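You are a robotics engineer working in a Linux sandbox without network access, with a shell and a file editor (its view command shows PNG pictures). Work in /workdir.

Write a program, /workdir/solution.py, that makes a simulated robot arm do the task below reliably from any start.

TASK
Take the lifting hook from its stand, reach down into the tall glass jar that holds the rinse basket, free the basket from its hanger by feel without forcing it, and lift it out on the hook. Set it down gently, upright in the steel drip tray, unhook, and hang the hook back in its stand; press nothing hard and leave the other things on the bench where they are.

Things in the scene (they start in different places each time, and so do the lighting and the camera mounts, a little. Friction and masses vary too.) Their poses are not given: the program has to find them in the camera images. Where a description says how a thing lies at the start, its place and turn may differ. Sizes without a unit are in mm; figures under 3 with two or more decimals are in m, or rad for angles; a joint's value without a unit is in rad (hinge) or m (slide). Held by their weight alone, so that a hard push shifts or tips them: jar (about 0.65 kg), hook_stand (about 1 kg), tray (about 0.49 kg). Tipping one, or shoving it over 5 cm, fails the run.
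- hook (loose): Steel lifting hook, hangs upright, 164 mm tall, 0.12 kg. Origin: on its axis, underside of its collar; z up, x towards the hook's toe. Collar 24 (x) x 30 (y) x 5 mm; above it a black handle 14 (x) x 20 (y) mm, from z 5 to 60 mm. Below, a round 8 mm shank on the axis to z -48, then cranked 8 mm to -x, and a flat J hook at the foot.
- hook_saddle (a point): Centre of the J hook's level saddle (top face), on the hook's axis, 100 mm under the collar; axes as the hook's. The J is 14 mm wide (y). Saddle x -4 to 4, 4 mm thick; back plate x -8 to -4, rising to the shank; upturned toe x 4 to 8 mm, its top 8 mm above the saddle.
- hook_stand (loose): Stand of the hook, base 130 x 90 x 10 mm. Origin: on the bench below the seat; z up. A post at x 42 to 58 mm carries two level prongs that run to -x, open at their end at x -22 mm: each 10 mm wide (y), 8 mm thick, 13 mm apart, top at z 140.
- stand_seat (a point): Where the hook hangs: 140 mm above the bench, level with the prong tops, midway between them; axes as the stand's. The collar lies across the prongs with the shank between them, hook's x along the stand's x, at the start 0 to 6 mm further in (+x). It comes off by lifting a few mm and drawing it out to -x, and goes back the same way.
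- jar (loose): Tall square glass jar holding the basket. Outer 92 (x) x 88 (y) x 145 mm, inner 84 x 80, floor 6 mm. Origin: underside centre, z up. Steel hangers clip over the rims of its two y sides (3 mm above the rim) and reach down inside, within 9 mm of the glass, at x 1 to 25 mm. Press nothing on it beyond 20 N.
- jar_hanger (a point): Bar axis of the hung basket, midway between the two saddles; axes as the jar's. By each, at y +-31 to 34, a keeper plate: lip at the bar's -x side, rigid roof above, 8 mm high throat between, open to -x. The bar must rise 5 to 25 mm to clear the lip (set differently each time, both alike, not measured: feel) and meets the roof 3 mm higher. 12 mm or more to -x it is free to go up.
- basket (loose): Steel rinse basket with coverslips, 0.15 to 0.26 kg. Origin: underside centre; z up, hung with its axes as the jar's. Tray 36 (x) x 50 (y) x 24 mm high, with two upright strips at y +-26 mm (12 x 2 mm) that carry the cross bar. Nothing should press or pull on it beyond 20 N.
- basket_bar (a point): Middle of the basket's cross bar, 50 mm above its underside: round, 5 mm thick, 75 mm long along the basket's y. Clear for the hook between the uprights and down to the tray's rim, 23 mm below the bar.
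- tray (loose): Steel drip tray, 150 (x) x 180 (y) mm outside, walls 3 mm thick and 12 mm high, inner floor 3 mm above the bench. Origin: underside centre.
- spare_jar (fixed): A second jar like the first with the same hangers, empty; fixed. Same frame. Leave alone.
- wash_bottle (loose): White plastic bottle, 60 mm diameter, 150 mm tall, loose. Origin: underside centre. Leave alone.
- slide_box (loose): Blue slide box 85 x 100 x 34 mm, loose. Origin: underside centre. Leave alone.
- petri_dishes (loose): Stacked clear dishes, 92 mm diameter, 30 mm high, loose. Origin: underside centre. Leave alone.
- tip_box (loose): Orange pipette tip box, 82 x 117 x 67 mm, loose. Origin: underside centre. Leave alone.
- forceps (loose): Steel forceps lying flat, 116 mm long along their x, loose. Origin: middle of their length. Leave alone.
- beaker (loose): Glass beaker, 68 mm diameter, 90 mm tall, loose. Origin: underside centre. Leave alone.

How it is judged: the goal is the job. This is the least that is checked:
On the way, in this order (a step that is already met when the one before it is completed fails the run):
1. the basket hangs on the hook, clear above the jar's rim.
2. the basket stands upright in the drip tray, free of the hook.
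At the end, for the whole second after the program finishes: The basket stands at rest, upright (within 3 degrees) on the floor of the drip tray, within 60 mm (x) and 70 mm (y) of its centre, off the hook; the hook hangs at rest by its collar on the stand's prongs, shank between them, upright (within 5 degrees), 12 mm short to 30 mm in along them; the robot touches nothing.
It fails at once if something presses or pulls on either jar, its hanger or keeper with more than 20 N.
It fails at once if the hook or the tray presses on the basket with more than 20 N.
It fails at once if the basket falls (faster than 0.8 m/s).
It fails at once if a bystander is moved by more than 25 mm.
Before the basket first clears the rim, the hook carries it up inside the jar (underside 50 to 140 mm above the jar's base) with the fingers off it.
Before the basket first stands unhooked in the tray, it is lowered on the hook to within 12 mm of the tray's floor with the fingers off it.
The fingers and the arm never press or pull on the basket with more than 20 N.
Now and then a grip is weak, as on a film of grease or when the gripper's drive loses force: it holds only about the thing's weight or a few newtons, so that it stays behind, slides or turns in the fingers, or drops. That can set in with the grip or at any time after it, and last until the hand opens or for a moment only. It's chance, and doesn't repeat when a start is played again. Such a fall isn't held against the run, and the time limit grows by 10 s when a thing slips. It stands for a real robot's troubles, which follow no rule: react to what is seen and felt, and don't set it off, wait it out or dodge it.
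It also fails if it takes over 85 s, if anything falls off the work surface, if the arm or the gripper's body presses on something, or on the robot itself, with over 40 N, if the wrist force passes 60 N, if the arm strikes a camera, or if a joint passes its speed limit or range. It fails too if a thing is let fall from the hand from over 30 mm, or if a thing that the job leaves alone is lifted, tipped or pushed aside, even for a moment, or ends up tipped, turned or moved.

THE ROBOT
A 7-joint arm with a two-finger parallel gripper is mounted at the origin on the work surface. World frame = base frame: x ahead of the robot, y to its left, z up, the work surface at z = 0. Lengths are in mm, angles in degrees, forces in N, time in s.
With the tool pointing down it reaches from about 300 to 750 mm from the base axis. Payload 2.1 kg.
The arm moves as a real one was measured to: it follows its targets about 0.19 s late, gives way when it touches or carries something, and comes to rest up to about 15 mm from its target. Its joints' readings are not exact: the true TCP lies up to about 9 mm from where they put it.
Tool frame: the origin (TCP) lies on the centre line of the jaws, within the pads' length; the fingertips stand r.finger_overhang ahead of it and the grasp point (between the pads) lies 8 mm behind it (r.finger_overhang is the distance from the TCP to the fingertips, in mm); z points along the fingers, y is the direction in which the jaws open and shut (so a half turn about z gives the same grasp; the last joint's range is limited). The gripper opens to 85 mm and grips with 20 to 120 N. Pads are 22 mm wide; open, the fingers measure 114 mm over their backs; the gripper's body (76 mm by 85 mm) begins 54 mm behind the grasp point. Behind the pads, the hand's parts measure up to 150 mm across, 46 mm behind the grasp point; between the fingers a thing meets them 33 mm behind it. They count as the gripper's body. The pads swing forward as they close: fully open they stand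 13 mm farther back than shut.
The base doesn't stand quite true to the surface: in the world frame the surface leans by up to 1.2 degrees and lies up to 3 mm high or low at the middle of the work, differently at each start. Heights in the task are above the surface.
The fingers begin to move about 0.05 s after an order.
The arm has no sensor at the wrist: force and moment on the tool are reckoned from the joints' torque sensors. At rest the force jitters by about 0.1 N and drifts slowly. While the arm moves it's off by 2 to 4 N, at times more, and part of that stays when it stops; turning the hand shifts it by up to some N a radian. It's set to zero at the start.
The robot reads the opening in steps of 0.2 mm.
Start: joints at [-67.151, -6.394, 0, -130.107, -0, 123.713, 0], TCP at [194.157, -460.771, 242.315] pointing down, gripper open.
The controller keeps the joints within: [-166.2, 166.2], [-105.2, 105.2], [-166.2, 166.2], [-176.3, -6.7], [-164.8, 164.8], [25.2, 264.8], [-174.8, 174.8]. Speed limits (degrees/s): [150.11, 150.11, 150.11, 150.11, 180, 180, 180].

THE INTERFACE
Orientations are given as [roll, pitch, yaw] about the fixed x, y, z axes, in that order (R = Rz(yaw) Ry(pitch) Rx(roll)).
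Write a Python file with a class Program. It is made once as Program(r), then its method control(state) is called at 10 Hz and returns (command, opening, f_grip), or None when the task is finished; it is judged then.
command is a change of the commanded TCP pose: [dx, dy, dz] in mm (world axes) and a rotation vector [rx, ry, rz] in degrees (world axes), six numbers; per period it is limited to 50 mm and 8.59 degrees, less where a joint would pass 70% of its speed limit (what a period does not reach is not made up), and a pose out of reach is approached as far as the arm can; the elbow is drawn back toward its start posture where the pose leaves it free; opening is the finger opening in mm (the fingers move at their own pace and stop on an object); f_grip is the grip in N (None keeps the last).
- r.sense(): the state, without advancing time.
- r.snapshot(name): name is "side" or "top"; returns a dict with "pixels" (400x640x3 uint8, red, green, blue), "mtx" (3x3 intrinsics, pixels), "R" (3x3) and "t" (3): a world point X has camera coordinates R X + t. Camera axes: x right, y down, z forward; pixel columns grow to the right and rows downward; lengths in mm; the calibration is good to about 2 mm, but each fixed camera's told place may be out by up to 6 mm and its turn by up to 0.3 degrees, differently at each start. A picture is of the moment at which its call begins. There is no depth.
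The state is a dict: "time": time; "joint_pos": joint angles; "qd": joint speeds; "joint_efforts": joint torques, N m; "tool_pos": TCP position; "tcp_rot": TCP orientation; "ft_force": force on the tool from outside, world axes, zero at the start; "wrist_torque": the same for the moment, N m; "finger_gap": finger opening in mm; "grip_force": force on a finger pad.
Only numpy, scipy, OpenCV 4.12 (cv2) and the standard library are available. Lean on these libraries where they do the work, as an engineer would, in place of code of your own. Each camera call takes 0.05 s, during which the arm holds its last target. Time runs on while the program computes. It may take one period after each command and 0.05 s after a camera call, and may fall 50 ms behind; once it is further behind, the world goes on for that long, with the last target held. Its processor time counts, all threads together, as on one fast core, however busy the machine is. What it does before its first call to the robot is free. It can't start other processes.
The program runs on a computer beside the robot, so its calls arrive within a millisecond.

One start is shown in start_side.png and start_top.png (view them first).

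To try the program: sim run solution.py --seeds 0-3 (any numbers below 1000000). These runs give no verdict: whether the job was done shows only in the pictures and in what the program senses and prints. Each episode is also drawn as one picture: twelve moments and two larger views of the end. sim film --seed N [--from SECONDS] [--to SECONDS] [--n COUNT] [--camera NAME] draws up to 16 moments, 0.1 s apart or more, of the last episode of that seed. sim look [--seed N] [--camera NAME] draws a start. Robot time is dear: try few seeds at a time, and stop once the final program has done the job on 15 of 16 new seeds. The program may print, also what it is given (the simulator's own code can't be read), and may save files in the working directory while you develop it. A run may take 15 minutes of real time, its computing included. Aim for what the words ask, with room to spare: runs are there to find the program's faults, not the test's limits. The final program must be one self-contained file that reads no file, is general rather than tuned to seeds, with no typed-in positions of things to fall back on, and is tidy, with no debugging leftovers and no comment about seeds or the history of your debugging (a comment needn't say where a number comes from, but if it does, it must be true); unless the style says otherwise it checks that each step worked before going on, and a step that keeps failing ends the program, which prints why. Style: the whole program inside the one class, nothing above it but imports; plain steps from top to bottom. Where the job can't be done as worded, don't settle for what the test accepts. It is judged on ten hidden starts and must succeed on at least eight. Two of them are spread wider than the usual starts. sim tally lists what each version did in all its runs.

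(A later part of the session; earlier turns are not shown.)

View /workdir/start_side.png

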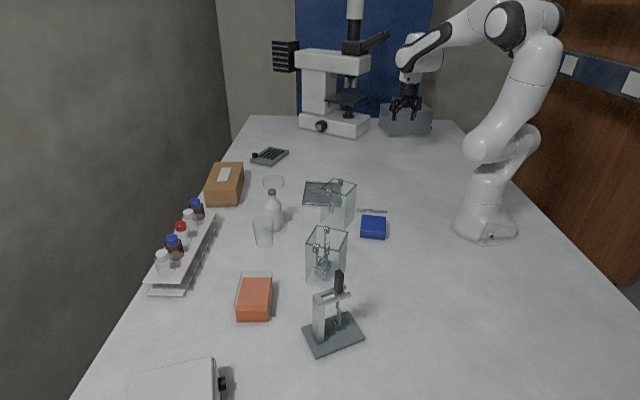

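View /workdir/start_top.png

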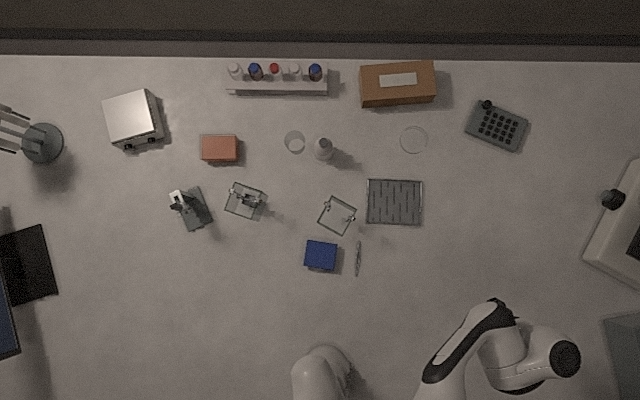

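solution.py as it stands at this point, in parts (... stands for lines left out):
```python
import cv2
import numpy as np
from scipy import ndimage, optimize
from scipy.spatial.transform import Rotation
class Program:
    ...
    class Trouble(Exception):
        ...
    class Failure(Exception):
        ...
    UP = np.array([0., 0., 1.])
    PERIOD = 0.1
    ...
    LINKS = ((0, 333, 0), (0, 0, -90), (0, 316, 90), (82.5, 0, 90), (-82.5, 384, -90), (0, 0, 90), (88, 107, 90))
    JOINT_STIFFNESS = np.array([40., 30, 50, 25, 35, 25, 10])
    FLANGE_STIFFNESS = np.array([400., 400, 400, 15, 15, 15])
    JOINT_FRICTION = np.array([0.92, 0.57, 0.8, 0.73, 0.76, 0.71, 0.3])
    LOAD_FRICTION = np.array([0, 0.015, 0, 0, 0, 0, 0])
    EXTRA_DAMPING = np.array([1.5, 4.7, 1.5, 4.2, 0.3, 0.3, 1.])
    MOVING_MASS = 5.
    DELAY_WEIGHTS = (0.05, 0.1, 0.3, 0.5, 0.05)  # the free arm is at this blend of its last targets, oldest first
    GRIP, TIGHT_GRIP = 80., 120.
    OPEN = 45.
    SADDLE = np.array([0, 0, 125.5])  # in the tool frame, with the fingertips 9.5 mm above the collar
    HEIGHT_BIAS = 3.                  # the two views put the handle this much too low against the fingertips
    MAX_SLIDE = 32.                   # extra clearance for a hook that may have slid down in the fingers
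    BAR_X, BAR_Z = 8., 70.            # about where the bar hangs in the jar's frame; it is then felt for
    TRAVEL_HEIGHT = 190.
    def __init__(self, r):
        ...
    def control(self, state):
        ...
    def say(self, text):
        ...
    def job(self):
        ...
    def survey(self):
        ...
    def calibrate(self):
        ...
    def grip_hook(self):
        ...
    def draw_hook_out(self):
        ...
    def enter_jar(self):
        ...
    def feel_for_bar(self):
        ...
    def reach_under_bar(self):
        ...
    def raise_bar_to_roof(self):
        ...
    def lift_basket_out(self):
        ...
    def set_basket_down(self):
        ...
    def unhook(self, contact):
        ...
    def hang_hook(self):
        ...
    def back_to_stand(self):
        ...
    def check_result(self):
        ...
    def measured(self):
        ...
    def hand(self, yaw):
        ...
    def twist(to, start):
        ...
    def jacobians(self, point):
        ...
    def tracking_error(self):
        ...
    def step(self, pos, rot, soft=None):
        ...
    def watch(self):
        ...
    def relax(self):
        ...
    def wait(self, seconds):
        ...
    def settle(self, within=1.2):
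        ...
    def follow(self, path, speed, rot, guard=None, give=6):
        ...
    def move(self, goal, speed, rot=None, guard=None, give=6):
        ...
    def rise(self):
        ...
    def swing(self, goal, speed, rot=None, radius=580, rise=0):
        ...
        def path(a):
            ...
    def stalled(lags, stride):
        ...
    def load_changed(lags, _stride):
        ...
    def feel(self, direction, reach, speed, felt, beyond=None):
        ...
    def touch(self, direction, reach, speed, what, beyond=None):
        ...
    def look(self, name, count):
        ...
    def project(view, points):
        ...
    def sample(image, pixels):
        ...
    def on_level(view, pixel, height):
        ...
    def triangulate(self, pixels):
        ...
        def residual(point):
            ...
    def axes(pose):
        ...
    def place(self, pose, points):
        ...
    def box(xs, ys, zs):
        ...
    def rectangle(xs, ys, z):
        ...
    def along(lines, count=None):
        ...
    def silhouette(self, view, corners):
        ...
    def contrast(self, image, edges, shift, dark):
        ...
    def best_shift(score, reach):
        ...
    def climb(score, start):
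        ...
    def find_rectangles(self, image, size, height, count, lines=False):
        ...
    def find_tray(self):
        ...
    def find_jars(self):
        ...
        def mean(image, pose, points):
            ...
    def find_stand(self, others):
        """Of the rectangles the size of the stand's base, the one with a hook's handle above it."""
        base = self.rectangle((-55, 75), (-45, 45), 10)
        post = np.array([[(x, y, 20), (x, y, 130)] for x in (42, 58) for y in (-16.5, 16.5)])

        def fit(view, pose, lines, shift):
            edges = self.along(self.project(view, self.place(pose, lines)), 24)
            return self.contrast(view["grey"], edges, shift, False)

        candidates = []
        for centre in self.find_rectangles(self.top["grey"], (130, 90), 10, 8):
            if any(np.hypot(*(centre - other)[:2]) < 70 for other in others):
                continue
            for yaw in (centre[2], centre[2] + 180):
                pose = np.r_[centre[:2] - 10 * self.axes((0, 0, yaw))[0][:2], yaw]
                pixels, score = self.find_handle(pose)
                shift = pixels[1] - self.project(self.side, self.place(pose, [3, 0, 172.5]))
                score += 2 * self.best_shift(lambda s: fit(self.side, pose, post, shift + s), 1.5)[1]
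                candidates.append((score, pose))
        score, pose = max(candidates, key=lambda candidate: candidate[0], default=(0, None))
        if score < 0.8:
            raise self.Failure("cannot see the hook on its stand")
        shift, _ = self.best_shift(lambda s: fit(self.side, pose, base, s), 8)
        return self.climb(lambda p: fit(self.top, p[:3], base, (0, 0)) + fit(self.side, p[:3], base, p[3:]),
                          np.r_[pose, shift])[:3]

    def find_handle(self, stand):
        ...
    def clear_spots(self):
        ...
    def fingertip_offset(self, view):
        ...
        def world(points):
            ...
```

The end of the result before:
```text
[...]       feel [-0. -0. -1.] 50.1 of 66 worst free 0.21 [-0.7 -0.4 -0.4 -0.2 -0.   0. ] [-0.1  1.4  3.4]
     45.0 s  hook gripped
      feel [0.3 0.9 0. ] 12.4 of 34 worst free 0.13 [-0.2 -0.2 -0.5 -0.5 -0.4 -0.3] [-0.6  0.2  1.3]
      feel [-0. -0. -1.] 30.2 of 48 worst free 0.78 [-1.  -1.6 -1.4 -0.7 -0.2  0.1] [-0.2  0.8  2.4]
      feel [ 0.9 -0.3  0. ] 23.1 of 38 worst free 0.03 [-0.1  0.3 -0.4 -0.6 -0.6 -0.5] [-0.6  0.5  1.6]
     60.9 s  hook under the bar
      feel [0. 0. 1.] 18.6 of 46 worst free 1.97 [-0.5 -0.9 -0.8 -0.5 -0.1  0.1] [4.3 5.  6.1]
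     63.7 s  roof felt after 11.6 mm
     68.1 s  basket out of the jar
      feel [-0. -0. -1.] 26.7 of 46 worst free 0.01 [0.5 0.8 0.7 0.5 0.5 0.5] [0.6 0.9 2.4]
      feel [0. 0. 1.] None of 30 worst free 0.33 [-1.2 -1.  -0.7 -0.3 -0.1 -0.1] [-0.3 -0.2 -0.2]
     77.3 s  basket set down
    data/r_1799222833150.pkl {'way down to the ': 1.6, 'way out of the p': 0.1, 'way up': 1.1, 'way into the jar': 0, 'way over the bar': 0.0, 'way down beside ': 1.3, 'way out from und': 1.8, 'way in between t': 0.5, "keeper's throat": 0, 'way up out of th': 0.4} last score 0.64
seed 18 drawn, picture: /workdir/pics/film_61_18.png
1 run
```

```bash
cd /workdir; sed -i 's/(130, 90), 10, 8)/(130, 90), 10, 10)/' solution.py; sed -n 60,300p solution.py; awk 'length>120' solution.py; sim run solution.py --seeds 100-107 | grep -v -e printed -e drawn
```

```text
        try:
            command = next(self.steps, None)
        except (self.Trouble, self.Failure) as reason:
            self.say(f"stopped: {reason}")
            return None
        return None if command is None else (command, self.opening, self.grip)

    def say(self, text):
        print(f"{self.state['time']:5.1f} s  {text}")

    # ---------------------------------------------------------------- the job

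    def job(self):
        self.survey()
        yield from self.calibrate()
        for _ in range(4):
            try:
                yield from self.grip_hook()
                yield from self.draw_hook_out()
                yield from self.enter_jar()
                if self.bar is None:
                    yield from self.feel_for_bar()
                yield from self.reach_under_bar()
                yield from self.raise_bar_to_roof()
                break
            except self.Trouble as trouble:
                self.say(f"starting again from the stand: {trouble}")
                if not self.slipped:  # with no slip to explain the trouble, what was felt so far is in doubt
                    self.bar = None
                yield from self.back_to_stand()
        else:
            raise self.Failure("could not get the basket onto the hook")
        yield from self.lift_basket_out()
        yield from self.set_basket_down()
        yield from self.hang_hook()
        yield from self.move(self.pos + 85 * self.UP, 110)
        yield from self.settle()
        self.check_result()

    def survey(self):
        """Find the tray, the jar with the basket, the stand and the hook's handle."""
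        self.top, self.side = self.look("top", 4), self.look("side", 2)
        self.tray = self.find_tray()
        self.jar, spare = self.find_jars()
        self.stand = self.find_stand([self.tray, self.jar, spare])
        self.handle_pixels, _ = self.find_handle(self.stand)
        self.jar_pixel = self.project(self.top, self.place(self.jar, [0, 0, 145]))
        self.tray_pixel = self.project(self.top, self.place(self.tray, [0, 0, 10]))
        self.spots = self.clear_spots()
        # The jaws shut along the hook's x; of the two ways to do so, take one the last joint can follow.
        last_joint = [(np.degrees(np.arctan2(y, x)) - yaw + 270) % 360 - 180 for x, y, yaw in (self.stand, self.jar)]
        self.jaw_turn = -90 if np.abs(last_joint).max() < 160 else 90

    def calibrate(self):
        """Show the shut fingertips to both cameras near the stand, to bring pictures and joints into agreement."""
        while self.spots:
            spot = self.spots.pop(0)
            sight = spot - self.top["eye"]
            tilt = np.clip(39 - np.degrees(np.arctan2(sight[1], -sight[2])), 10, 29)
            rot = Rotation.from_euler("x", -tilt, degrees=True) * self.hand(0)
            yield from self.swing(spot + rot.apply(self.SADDLE), 280, rot, radius=640, rise=40)
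            yield from self.settle(within=3)
            offsets = [self.fingertip_offset(view) for view in (self.top, self.side)]
            if all(offset is not None for offset in offsets):
                break
        else:
            raise self.Failure("cannot see the fingertips")
        for view, offset in zip((self.top, self.side), offsets):
            view["t"][:2] += offset
        self.seat = self.triangulate(self.handle_pixels) + (self.HEIGHT_BIAS - 132.5) * self.UP
        self.bench = self.seat[2] - 40
        self.jar[:2] = self.on_level(self.top, self.jar_pixel, self.bench + 145)[:2]
        self.tray[:2] = self.on_level(self.top, self.tray_pixel, self.bench + 10)[:2]

    def grip_hook(self):
        """Close on the handle, then lean on it: a sound grip does not slide."""
        rot = self.hand(self.stand[2])
        self.opening, self.grip = self.OPEN, self.GRIP
        if np.linalg.norm((self.pos - self.seat)[:2]) > 10 or self.pos[2] > self.seat[2] + 65:
            yield from self.move(self.seat + 65 * self.UP, 110, rot)
        yield from self.move(self.seat, 50, rot, guard="the way down to the handle")
        yield from self.settle()
        self.opening = 0.
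        yield from self.wait(0.5)
        if abs(self.state["finger_gap"] - 13.5) > 2:
            raise self.Trouble("the fingers missed the handle")
        self.holding, self.may_regrip, self.slipped = True, True, False
        self.seat = self.measured()[0]
        for stride in (4, 4, 3, 0, 0, 0):
            yield from self.step(self.pos - stride * self.UP, rot, soft=self.UP)
        sunk = self.seat[2] - self.measured()[0][2]
        self.relax()
        if sunk > 2.5:
            raise self.Trouble("the fingers slide on the handle")
        self.say("hook gripped")

    def draw_hook_out(self):
        """Lift the collar off the prongs and draw the shank out of them."""
        yield from self.move(self.seat + 14 * self.UP, 30)
        yield from self.move(self.pos - 48 * self.axes(self.stand)[0], 45, guard="the way out of the prongs")
        yield from self.rise()

    def enter_jar(self):
        """Go down into the free half of the jar, to well above the bar."""
        inside = self.place(self.jar, [-18, 14, self.bench + self.BAR_Z + 40])
        yield from self.swing([*inside[:2], self.bench + self.TRAVEL_HEIGHT], 200, self.hand(self.jar[2]))
        yield from self.settle(within=4)
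        yield from self.move(inside, 65, guard="the way into the jar")

    def feel_for_bar(self):
        """Touch the glass to find the middle of the bar, and the bar's top to find its height."""
        ex, ey = self.axes(self.jar)
        middle = np.array([*self.jar[:2], self.pos[2]])
        wall = yield from self.touch(ey, 34, 11, "the jar's side wall")
        middle += ((wall - middle) @ ey - 33) * ey
        yield from self.move(middle - 18 * ex + 12 * ey, 45)
        for last_try in (False, True):
            above = middle + self.BAR_X * ex
            yield from self.move(above, 45, guard="the way over the bar", give=4)
            top = yield from self.feel(-self.UP, 48, 16, self.stalled)
            if top is not None:
                break
            if last_try:
                raise self.Trouble("did not feel the top of the bar")
            yield from self.move(above, 45, guard="the way back up", give=4)
            yield from self.move(middle - 14 * ex, 45)
            wall = yield from self.touch(-ex, 40, 11, "the jar's back wall")
            middle += ((wall - middle) @ ex + 34) * ex
        yield from self.move(top + 4 * self.UP, 40)
        if abs(top[2] - 6.5 - self.bench - self.BAR_Z) > 14:
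            raise self.Trouble("the hook does not meet the bar at the right height")
        self.bar = np.array([*above[:2], top[2] - 6.5])

    def reach_under_bar(self):
        """Sink beside the bar and creep under it until the hook's back plate touches it."""
        ex = self.axes(self.jar)[0]
        beside = self.bar - 21 * ex
        yield from self.move(beside + 10.5 * self.UP, 40)
        yield from self.move(beside - 16 * self.UP, 40, guard="the way down beside the bar")
        back = yield from self.touch(ex, 38, 11, "the side of the bar")
        if (back - self.bar) @ ex < -10:
            raise self.Trouble("the hook's toe did not pass under the bar")
        self.rest = self.bar + ((back - self.bar) @ ex - 1.5) * ex - 2.5 * self.UP  # the saddle meets the hung bar
        self.say("hook under the bar")

    def raise_bar_to_roof(self):
        """Take the basket's weight and lift slowly until the bar meets the keeper's roof."""
        yield from self.move(self.rest - 7 * self.UP, 25)
        self.under_bar, self.may_regrip = True, False  # a lifted bar may not find its saddles again
        self.roof = yield from self.touch(self.UP, 46, 11, "the keeper's roof", beyond=self.rest + 5 * self.UP)
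        self.weight = self.steady_lag  # in mm of sag
        self.say(f"roof felt after {self.roof[2] - self.rest[2]:.1f} mm")

    def lift_basket_out(self):
        """Draw the bar through the keeper's throat just under the roof, then lift the basket clear of the rim."""
        ex = self.axes(self.jar)[0]
        for _ in range(3):
            throat = np.array([*self.rest[:2], self.roof[2] - 0.7])
            try:
                yield from self.move(throat, 20)
                yield from self.move(throat - 23 * ex, 17, guard="the keeper's throat", give=4.5)
                break
            except self.Trouble as trouble:
                self.say(f"feeling for the roof again: {trouble}")
                yield from self.move(throat - 4 * self.UP, 20)
                self.roof = yield from self.touch(self.UP, 36, 11, "the keeper's roof")
        else:
            raise self.Failure("the bar does not pass the keeper")
        yield from self.move([*self.pos[:2], self.rest[2] + 152], 55, guard="the way up out of the jar", give=7)
        if self.slipped:
            yield from self.move(self.pos + self.MAX_SLIDE * self.UP, 55)
        self.say("basket out of the jar")

    def set_basket_down(self):
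        """Lower the basket until the tray takes its weight, unhook, and feel that the weight stays there."""
        landing = np.array([*self.tray[:2], self.rest[2] + 2.5 - self.BAR_Z + 3 + 47.5])
        yield from self.swing([*landing[:2], self.pos[2]], 140, rise=10)
        for _ in range(2):
            height = 22 + self.slipped * self.MAX_SLIDE
            yield from self.move(landing + height * self.UP, 90)
            yield from self.settle(within=2)
            landed = yield from self.feel(-self.UP, height + 24, 13, self.load_changed)
            if landed is None:
                raise self.Failure("did not feel the basket land in the tray")
            self.trim[2] -= self.weight / 1000
            yield from self.unhook(landed)
            if (yield from self.feel(self.UP, 30, 20, self.load_changed)) is None:
                self.say("basket set down")
                return
            self.say("the basket is still on the hook")
            self.trim[2] += self.weight / 1000
        raise self.Failure("could not unhook the basket")

    def unhook(self, contact):
        """From where the saddle just meets the bar, sink into the gap below it and draw back."""
        yield from self.move(contact - 13.5 * self.UP, 20)
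        yield from self.move(self.pos - 24 * self.axes(self.jar)[0], 30, guard="the way out from under the bar", give=4)

    def hang_hook(self):
        """Slide the shank in between the prongs, feel the collar land on them, and let go."""
        inward, across = self.axes(self.stand)
        if np.linalg.norm((self.pos - self.seat)[:2]) > 30:
            mouth = self.seat - 48 * inward
            if np.linalg.norm((self.pos - mouth)[:2]) > 20:
                yield from self.rise()
                yield from self.swing([*mouth[:2], self.pos[2]], 250, self.hand(self.stand[2]))
            for attempt, aside in enumerate((0, 0, 4.5, -4.5)):
                shift = aside * across + (18 + (self.slipped or attempt > 0) * self.MAX_SLIDE) * self.UP
                yield from self.move(mouth + shift, 100)
                yield from self.settle()
                try:
                    yield from self.move(self.seat + shift, 32, guard="the way in between the prongs")
                    break
                except self.Trouble as trouble:
                    self.say(f"trying again: {trouble}")
                    yield from self.move(mouth + shift, 50)
            else:
                raise self.Failure("could not get the shank between the prongs")
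        else:
            yield from self.move([*self.seat[:2], self.pos[2]], 40)
        height = self.pos[2] - self.seat[2]
        if height > 2:
            yield from self.touch(-self.UP, height + 16, 14 + height / 8, "the collar land on the prongs")
        self.holding, self.opening = False, self.OPEN
        yield from self.wait(0.5)
        if self.state["finger_gap"] < self.OPEN - 5:
            raise self.Failure("the fingers do not open")

    def back_to_stand(self):
        """Get clear of the basket and hang the hook up, so that it can be gripped afresh."""
        self.may_regrip = False
        self.relax()
        if not self.holding:
            self.opening = self.OPEN
            yield from self.wait(0.4)
            yield from self.move(self.pos + 80 * self.UP, 80)
            self.opening = 0.
            yield from self.calibrate()
            return
        self.slipped = True
        if self.under_bar:
        around = np.vstack([self.box([0], range(-45, 46, 5), [27]), self.box([0], (-45, -35, -25, 25, 35, 45), (5, 15))])
seed 100: ran (55.0 s, 0.5 s of it while the program computed)
  peaks (forces smoothed over 0.04 s; joint_speed as a share of its limit): {'wrist_N': 6.69, 'joint_speed': 0.34}
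      9.9 s  hook gripped
     26.1 s  hook under the bar
     29.0 s  roof felt after 12.9 mm
     33.4 s  basket out of the jar
     43.8 s  basket set down
     53.6 s  done: basket in the tray, hook on its stand
seed 101: ran (55.4 s, 0.5 s of it while the program computed)
  peaks (forces smoothed over 0.04 s; joint_speed as a share of its limit): {'wrist_N': 6.69, 'joint_speed': 0.32}
     10.1 s  hook gripped
     26.2 s  hook under the bar
     29.2 s  roof felt after 13.7 mm
     33.6 s  basket out of the jar
     42.8 s  basket set down
     54.0 s  done: basket in the tray, hook on its stand
seed 102: ran (59.03 s, 0.33 s of it while the program computed)
  peaks (forces smoothed over 0.04 s; joint_speed as a share of its limit): {'wrist_N': 5.78, 'joint_speed': 0.32}
      9.1 s  the grip went weak (27 N)
      9.1 s  starting again from the stand: the hook may have moved in the fingers
     11.8 s  hook gripped
     27.5 s  hook under the bar
     30.4 s  roof felt after 14.0 mm
     34.8 s  basket out of the jar
     46.6 s  basket set down
     57.6 s  done: basket in the tray, hook on its stand
seed 103: ran (56.01 s, 0.81 s of it while the program computed)
  peaks (forces smoothed over 0.04 s; joint_speed as a share of its limit): {'wrist_N': 5.82, 'joint_speed': 0.35}
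     11.2 s  hook gripped
     27.2 s  hook under the bar
     30.5 s  roof felt after 17.8 mm
     34.8 s  basket out of the jar
     44.2 s  basket set down
     54.6 s  done: basket in the tray, hook on its stand
seed 104: ran (56.05 s, 0.45 s of it while the program computed)
  peaks (forces smoothed over 0.04 s; joint_speed as a share of its limit): {'wrist_N': 6.91, 'joint_speed': 0.39}
      9.8 s  hook gripped
     26.1 s  hook under the bar
     30.1 s  roof felt after 25.6 mm
     34.4 s  basket out of the jar
     45.2 s  basket set down
     54.6 s  done: basket in the tray, hook on its stand
seed 105: ran (58.64 s, 0.74 s of it while the program computed)
  peaks (forces smoothed over 0.04 s; joint_speed as a share of its limit): {'wrist_N': 7.48, 'joint_speed': 0.33}
     10.9 s  hook gripped
     26.5 s  hook under the bar
     29.6 s  roof felt after 14.8 mm
     34.0 s  basket out of the jar
     46.2 s  basket set down
     57.2 s  done: basket in the tray, hook on its stand
seed 106: ran (66.3 s, 0.3 s of it while the program computed)
  peaks (forces smoothed over 0.04 s; joint_speed as a share of its limit): {'wrist_N': 6.63, 'joint_speed': 0.31}
      9.7 s  hook gripped
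     11.1 s  the grip went weak (14 N)
     11.1 s  starting again from the stand: the hook may have moved in the fingers
     18.5 s  hook gripped
     36.0 s  hook under the bar
     38.7 s  roof felt after 10.3 mm
     43.1 s  basket out of the jar
     52.8 s  basket set down
     64.9 s  done: basket in the tray, hook on its stand
seed 107: ran (55.03 s, 0.23 s of it while the program computed)
  peaks (forces smoothed over 0.04 s; joint_speed as a share of its limit): {'wrist_N': 6.67, 'joint_speed': 0.33}
      8.6 s  hook gripped
     24.1 s  hook under the bar
     28.1 s  roof felt after 25.4 mm
     32.3 s  basket out of the jar
     43.3 s  basket set down
     53.6 s  done: basket in the tray, hook on its stand
8 run
```

```bash
cd /workdir; cat > ends.py <<'E'
import sys,glob,cv2,numpy as np,os
ims=[]
for s in range(int(sys.argv[1]),int(sys.argv[2])+1):
    f=max(glob.glob(f'pics/film_*_{s}.png'),key=os.path.getmtime);im=cv2.imread(f)
    a=im[800:1010,130:490];b=im[840:1100,790:1040];b=cv2.resize(b,(202,210),interpolation=cv2.INTER_AREA)
    c=cv2.resize(np.hstack([a,b]),None,fx=1.7,fy=1.7,interpolation=cv2.INTER_CUBIC);cv2.putText(c,str(s),(5,20),0,.7,(0,255,255),2);ims.append(c)
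cv2.imwrite('pp.png',np.vstack([np.hstack(ims[i:i+2]) for i in range(0,len(ims),2)]))
E
python3 ends.py 100 107; sim film --seed 106 --from 10 --to 18.5 --n 12 --camera side
```

View /workdir/pp.png

```text
picture: /workdir/pics/part_2_106.png
```

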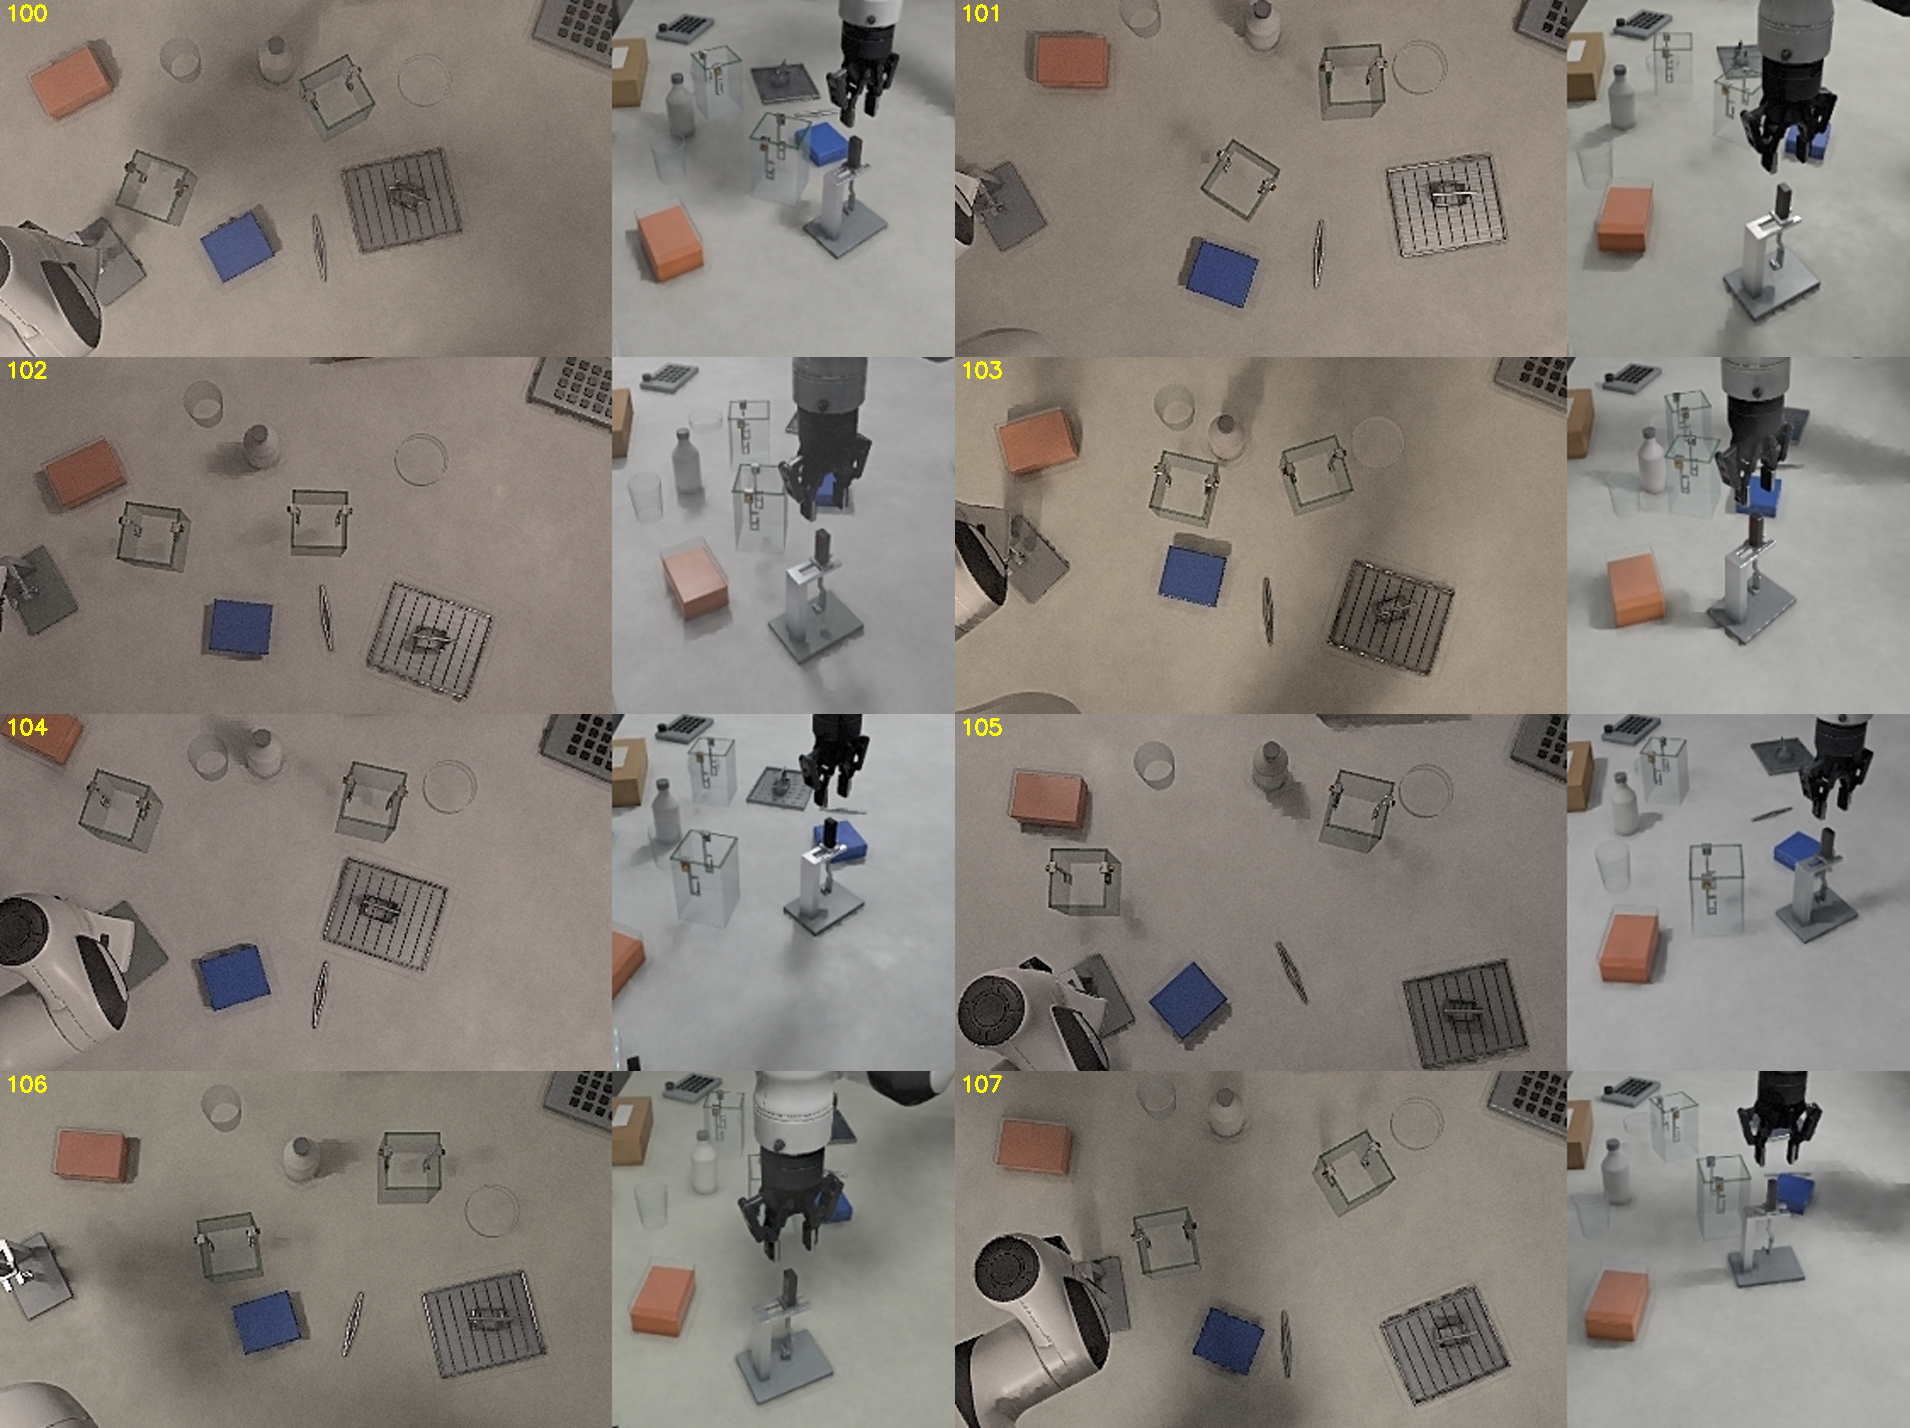

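```bash
cd /workdir; sim run solution.py --seeds 108-115 | grep -v -e printed -e drawn; python3 ends.py 108 115; cat > t7.py <<'E'
import pickle,glob,numpy as np,cv2
from solution import Program as P
np.set_printoptions(precision=1,suppress=True)
def view(v):
    L=v['log'].astype(np.float32);return dict(v,log=L,grey=L.mean(2),value=L.max(2),eye=-v['R'].T@v['t'])
for f in sorted(glob.glob('data/r_*')):
    d=pickle.load(open(f,'rb'))
    if 'seat' not in d or d['pics'][-1][0]['time']<50 or 'stand' not in d: continue
    if d['pics'][-1][0]['finger_gap']<40: continue
    p=P.__new__(P);out=[]
    try:
        p.top=view(d['pics'][0][1]);a=p.find_jars()[0];p.top=view(d['pics'][-2][1]);b=min(p.find_jars(),key=lambda j:np.hypot(*(j-a)[:2]));out.append((b-a+180)%360-180)
    except Exception as e: out.append('jar hidden')
    base=p.rectangle((-55,75),(-45,45),10);sh=[]
    for k in (1,-1):
        v=view(d['pics'][k][1]);e=p.along(p.project(v,p.place(d['stand'],base)),24);sh.append(p.best_shift(lambda s:p.contrast(v['grey'],e,s,False),6)[0])
    print('jar dx dy dyaw',out[0],' stand px',sh[1]-sh[0])
E
python3 t7.py
```

View /workdir/pp.png

```text
seed 108: ran (58.52 s, 0.62 s of it while the program computed)
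  peaks (forces smoothed over 0.04 s; joint_speed as a share of its limit): {'wrist_N': 7.4, 'joint_speed': 0.33}
      9.9 s  hook gripped
     25.4 s  hook under the bar
     29.2 s  roof felt after 21.5 mm
     33.4 s  basket out of the jar
     46.1 s  basket set down
     57.1 s  done: basket in the tray, hook on its stand
seed 109: ran (53.66 s, 0.36 s of it while the program computed)
  peaks (forces smoothed over 0.04 s; joint_speed as a share of its limit): {'wrist_N': 6.25, 'joint_speed': 0.31}
     10.0 s  hook gripped
     25.1 s  hook under the bar
     29.6 s  roof felt after 29.2 mm
     33.7 s  basket out of the jar
     42.2 s  basket set down
     52.3 s  done: basket in the tray, hook on its stand
seed 110: ran (54.43 s, 0.73 s of it while the program computed)
  peaks (forces smoothed over 0.04 s; joint_speed as a share of its limit): {'wrist_N': 6.44, 'joint_speed': 0.34}
      9.8 s  hook gripped
     25.8 s  hook under the bar
     29.3 s  roof felt after 18.1 mm
     33.6 s  basket out of the jar
     42.4 s  basket set down
     53.0 s  done: basket in the tray, hook on its stand
seed 111: ran (54.13 s, 0.73 s of it while the program computed)
  peaks (forces smoothed over 0.04 s; joint_speed as a share of its limit): {'wrist_N': 6.94, 'joint_speed': 0.37}
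     10.2 s  hook gripped
     25.5 s  hook under the bar
     28.4 s  roof felt after 13.0 mm
     32.8 s  basket out of the jar
     42.7 s  basket set down
     52.7 s  done: basket in the tray, hook on its stand
seed 112: ran (60.62 s, 0.52 s of it while the program computed)
  peaks (forces smoothed over 0.04 s; joint_speed as a share of its limit): {'wrist_N': 6.67, 'joint_speed': 0.31}
     10.5 s  hook gripped
     10.6 s  the grip went weak (12 N)
     10.6 s  starting again from the stand: the hook may have moved in the fingers
     13.3 s  hook gripped
     29.4 s  hook under the bar
     33.3 s  roof felt after 23.6 mm
     37.5 s  basket out of the jar
     48.6 s  basket set down
     59.2 s  done: basket in the tray, hook on its stand
seed 113: ran (57.3 s, 0.5 s of it while the program computed)
  peaks (forces smoothed over 0.04 s; joint_speed as a share of its limit): {'wrist_N': 6.36, 'joint_speed': 0.36}
      9.2 s  hook gripped
     24.8 s  hook under the bar
     28.7 s  roof felt after 23.3 mm
     32.9 s  basket out of the jar
     45.0 s  basket set down
     55.9 s  done: basket in the tray, hook on its stand
seed 114: ran (55.77 s, 0.37 s of it while the program computed)
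  peaks (forces smoothed over 0.04 s; joint_speed as a share of its limit): {'wrist_N': 6.44, 'joint_speed': 0.33}
     10.3 s  hook gripped
     26.5 s  hook under the bar
     29.1 s  roof felt after 11.2 mm
     33.5 s  basket out of the jar
     43.2 s  basket set down
     54.4 s  done: basket in the tray, hook on its stand
seed 115: ran (54.66 s, 0.66 s of it while the program computed)
  peaks (forces smoothed over 0.04 s; joint_speed as a share of its limit): {'wrist_N': 6.06, 'joint_speed': 0.38}
     10.6 s  hook gripped
     26.1 s  hook under the bar
     29.5 s  roof felt after 17.8 mm
     33.8 s  basket out of the jar
     43.1 s  basket set down
     53.3 s  done: basket in the tray, hook on its stand
8 run
jar dx dy dyaw [ 0.9 -0.2  0.1]  stand px [0. 0.]
jar dx dy dyaw [-0.  0.  0.]  stand px [0. 0.]
jar dx dy dyaw [-0. -0.  0.]  stand px [0. 0.]
jar dx dy dyaw [ 0.1 -0.1 -0.4]  stand px [0.  0.1]
jar dx dy dyaw [ 8.   2.6 -0.5]  stand px [-1.6 -1.1]
jar dx dy dyaw [ 2.1  0.7 -0.7]  stand px [0. 0.]
jar dx dy dyaw [0.3 0.  0.1]  stand px [0. 0.]
jar dx dy dyaw [ 0.   1.5 -0.4]  stand px [0. 0.]
jar dx dy dyaw [0.  0.9 0.2]  stand px [0.1 0. ]
jar dx dy dyaw [-0.6  0.2 -0. ]  stand px [-0.1  0. ]
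jar dx dy dyaw [-0.   0.2  0. ]  stand px [-0.1  0. ]
```

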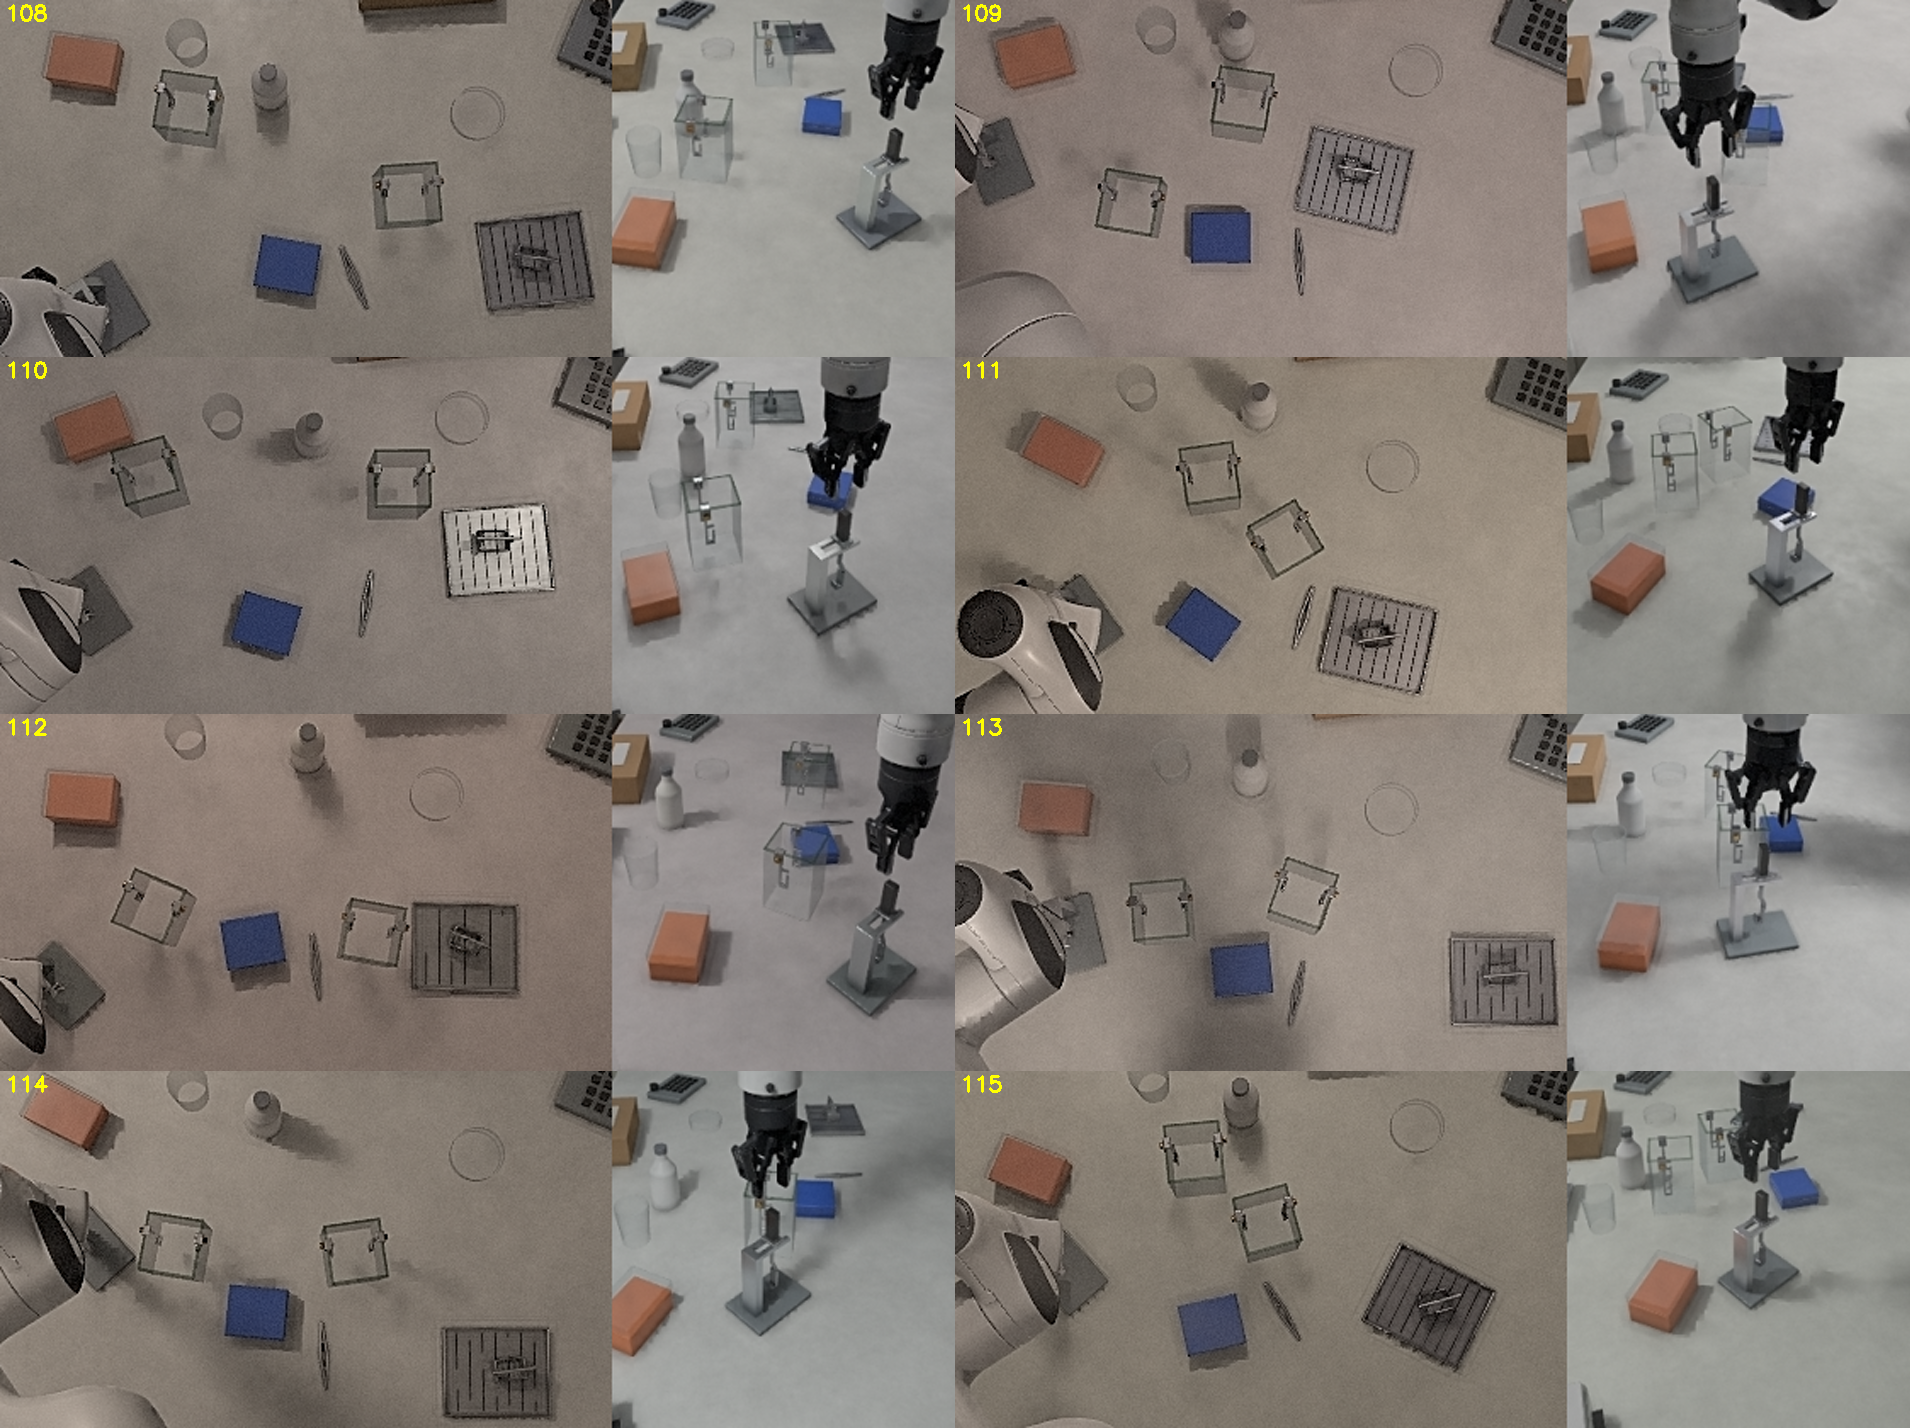

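```bash
cd /workdir; sim tally | tail -25; head -8 solution.py; grep -n -i -E "seed|debug|pickle|open\(" solution.py
```

```text
versions 1-11: 50 runs
version 12, inj_b.py: 1 runs, on seeds 13; peak wrist force 7 N, highest fall 1 mm, largest shift of a thing to be left alone 0 mm
version 13, inj_c.py: 1 runs, on seeds 14; peak wrist force 7 N, highest fall 1 mm, largest shift of a thing to be left alone 0 mm
version 14, inj_d.py: 1 runs, on seeds 15; peak wrist force 7 N, highest fall 1 mm, largest shift of a thing to be left alone 0 mm
version 15, inj_e.py: 1 runs, on seeds 16; peak wrist force 6 N, highest fall 1 mm, largest shift of a thing to be left alone 0 mm
version 16, inj_f.py: 1 runs, on seeds 17; peak wrist force 6 N, highest fall 6 mm, largest shift of a thing to be left alone 0 mm
version 17, inj_f.py: 1 runs, on seeds 17; peak wrist force 6 N, highest fall 1 mm, largest shift of a thing to be left alone 0 mm
version 18, inj_d.py: 1 runs, on seeds 18; peak wrist force 11 N, highest fall 15 mm, largest shift of a thing to be left alone 0 mm
version 19, inj_g.py: 1 runs, on seeds 19; peak wrist force 7 N, highest fall 1 mm, largest shift of a thing to be left alone 0 mm
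version 20, inj_d.py: 1 runs, on seeds 18; peak wrist force 6 N, highest fall 1 mm, largest shift of a thing to be left alone 0 mm
version 21, inj_h.py: 1 runs, on seeds 20; peak wrist force 7 N, highest fall 1 mm, largest shift of a thing to be left alone 0 mm
version 22, inj_i.py: 1 runs, on seeds 18; peak wrist force 6 N, highest fall 1 mm, largest shift of a thing to be left alone 0 mm
version 23, solution.py as it stands: 16 runs, on seeds 100-115; peak wrist force 8 N, highest fall 1 mm, largest shift of a thing to be left alone 0 mm
import cv2
import numpy as np
from scipy import ndimage, optimize
from scipy.spatial.transform import Rotation


class Program:
    """Lifts the rinse basket out of its jar on the hook and stands it in the drip tray.
```

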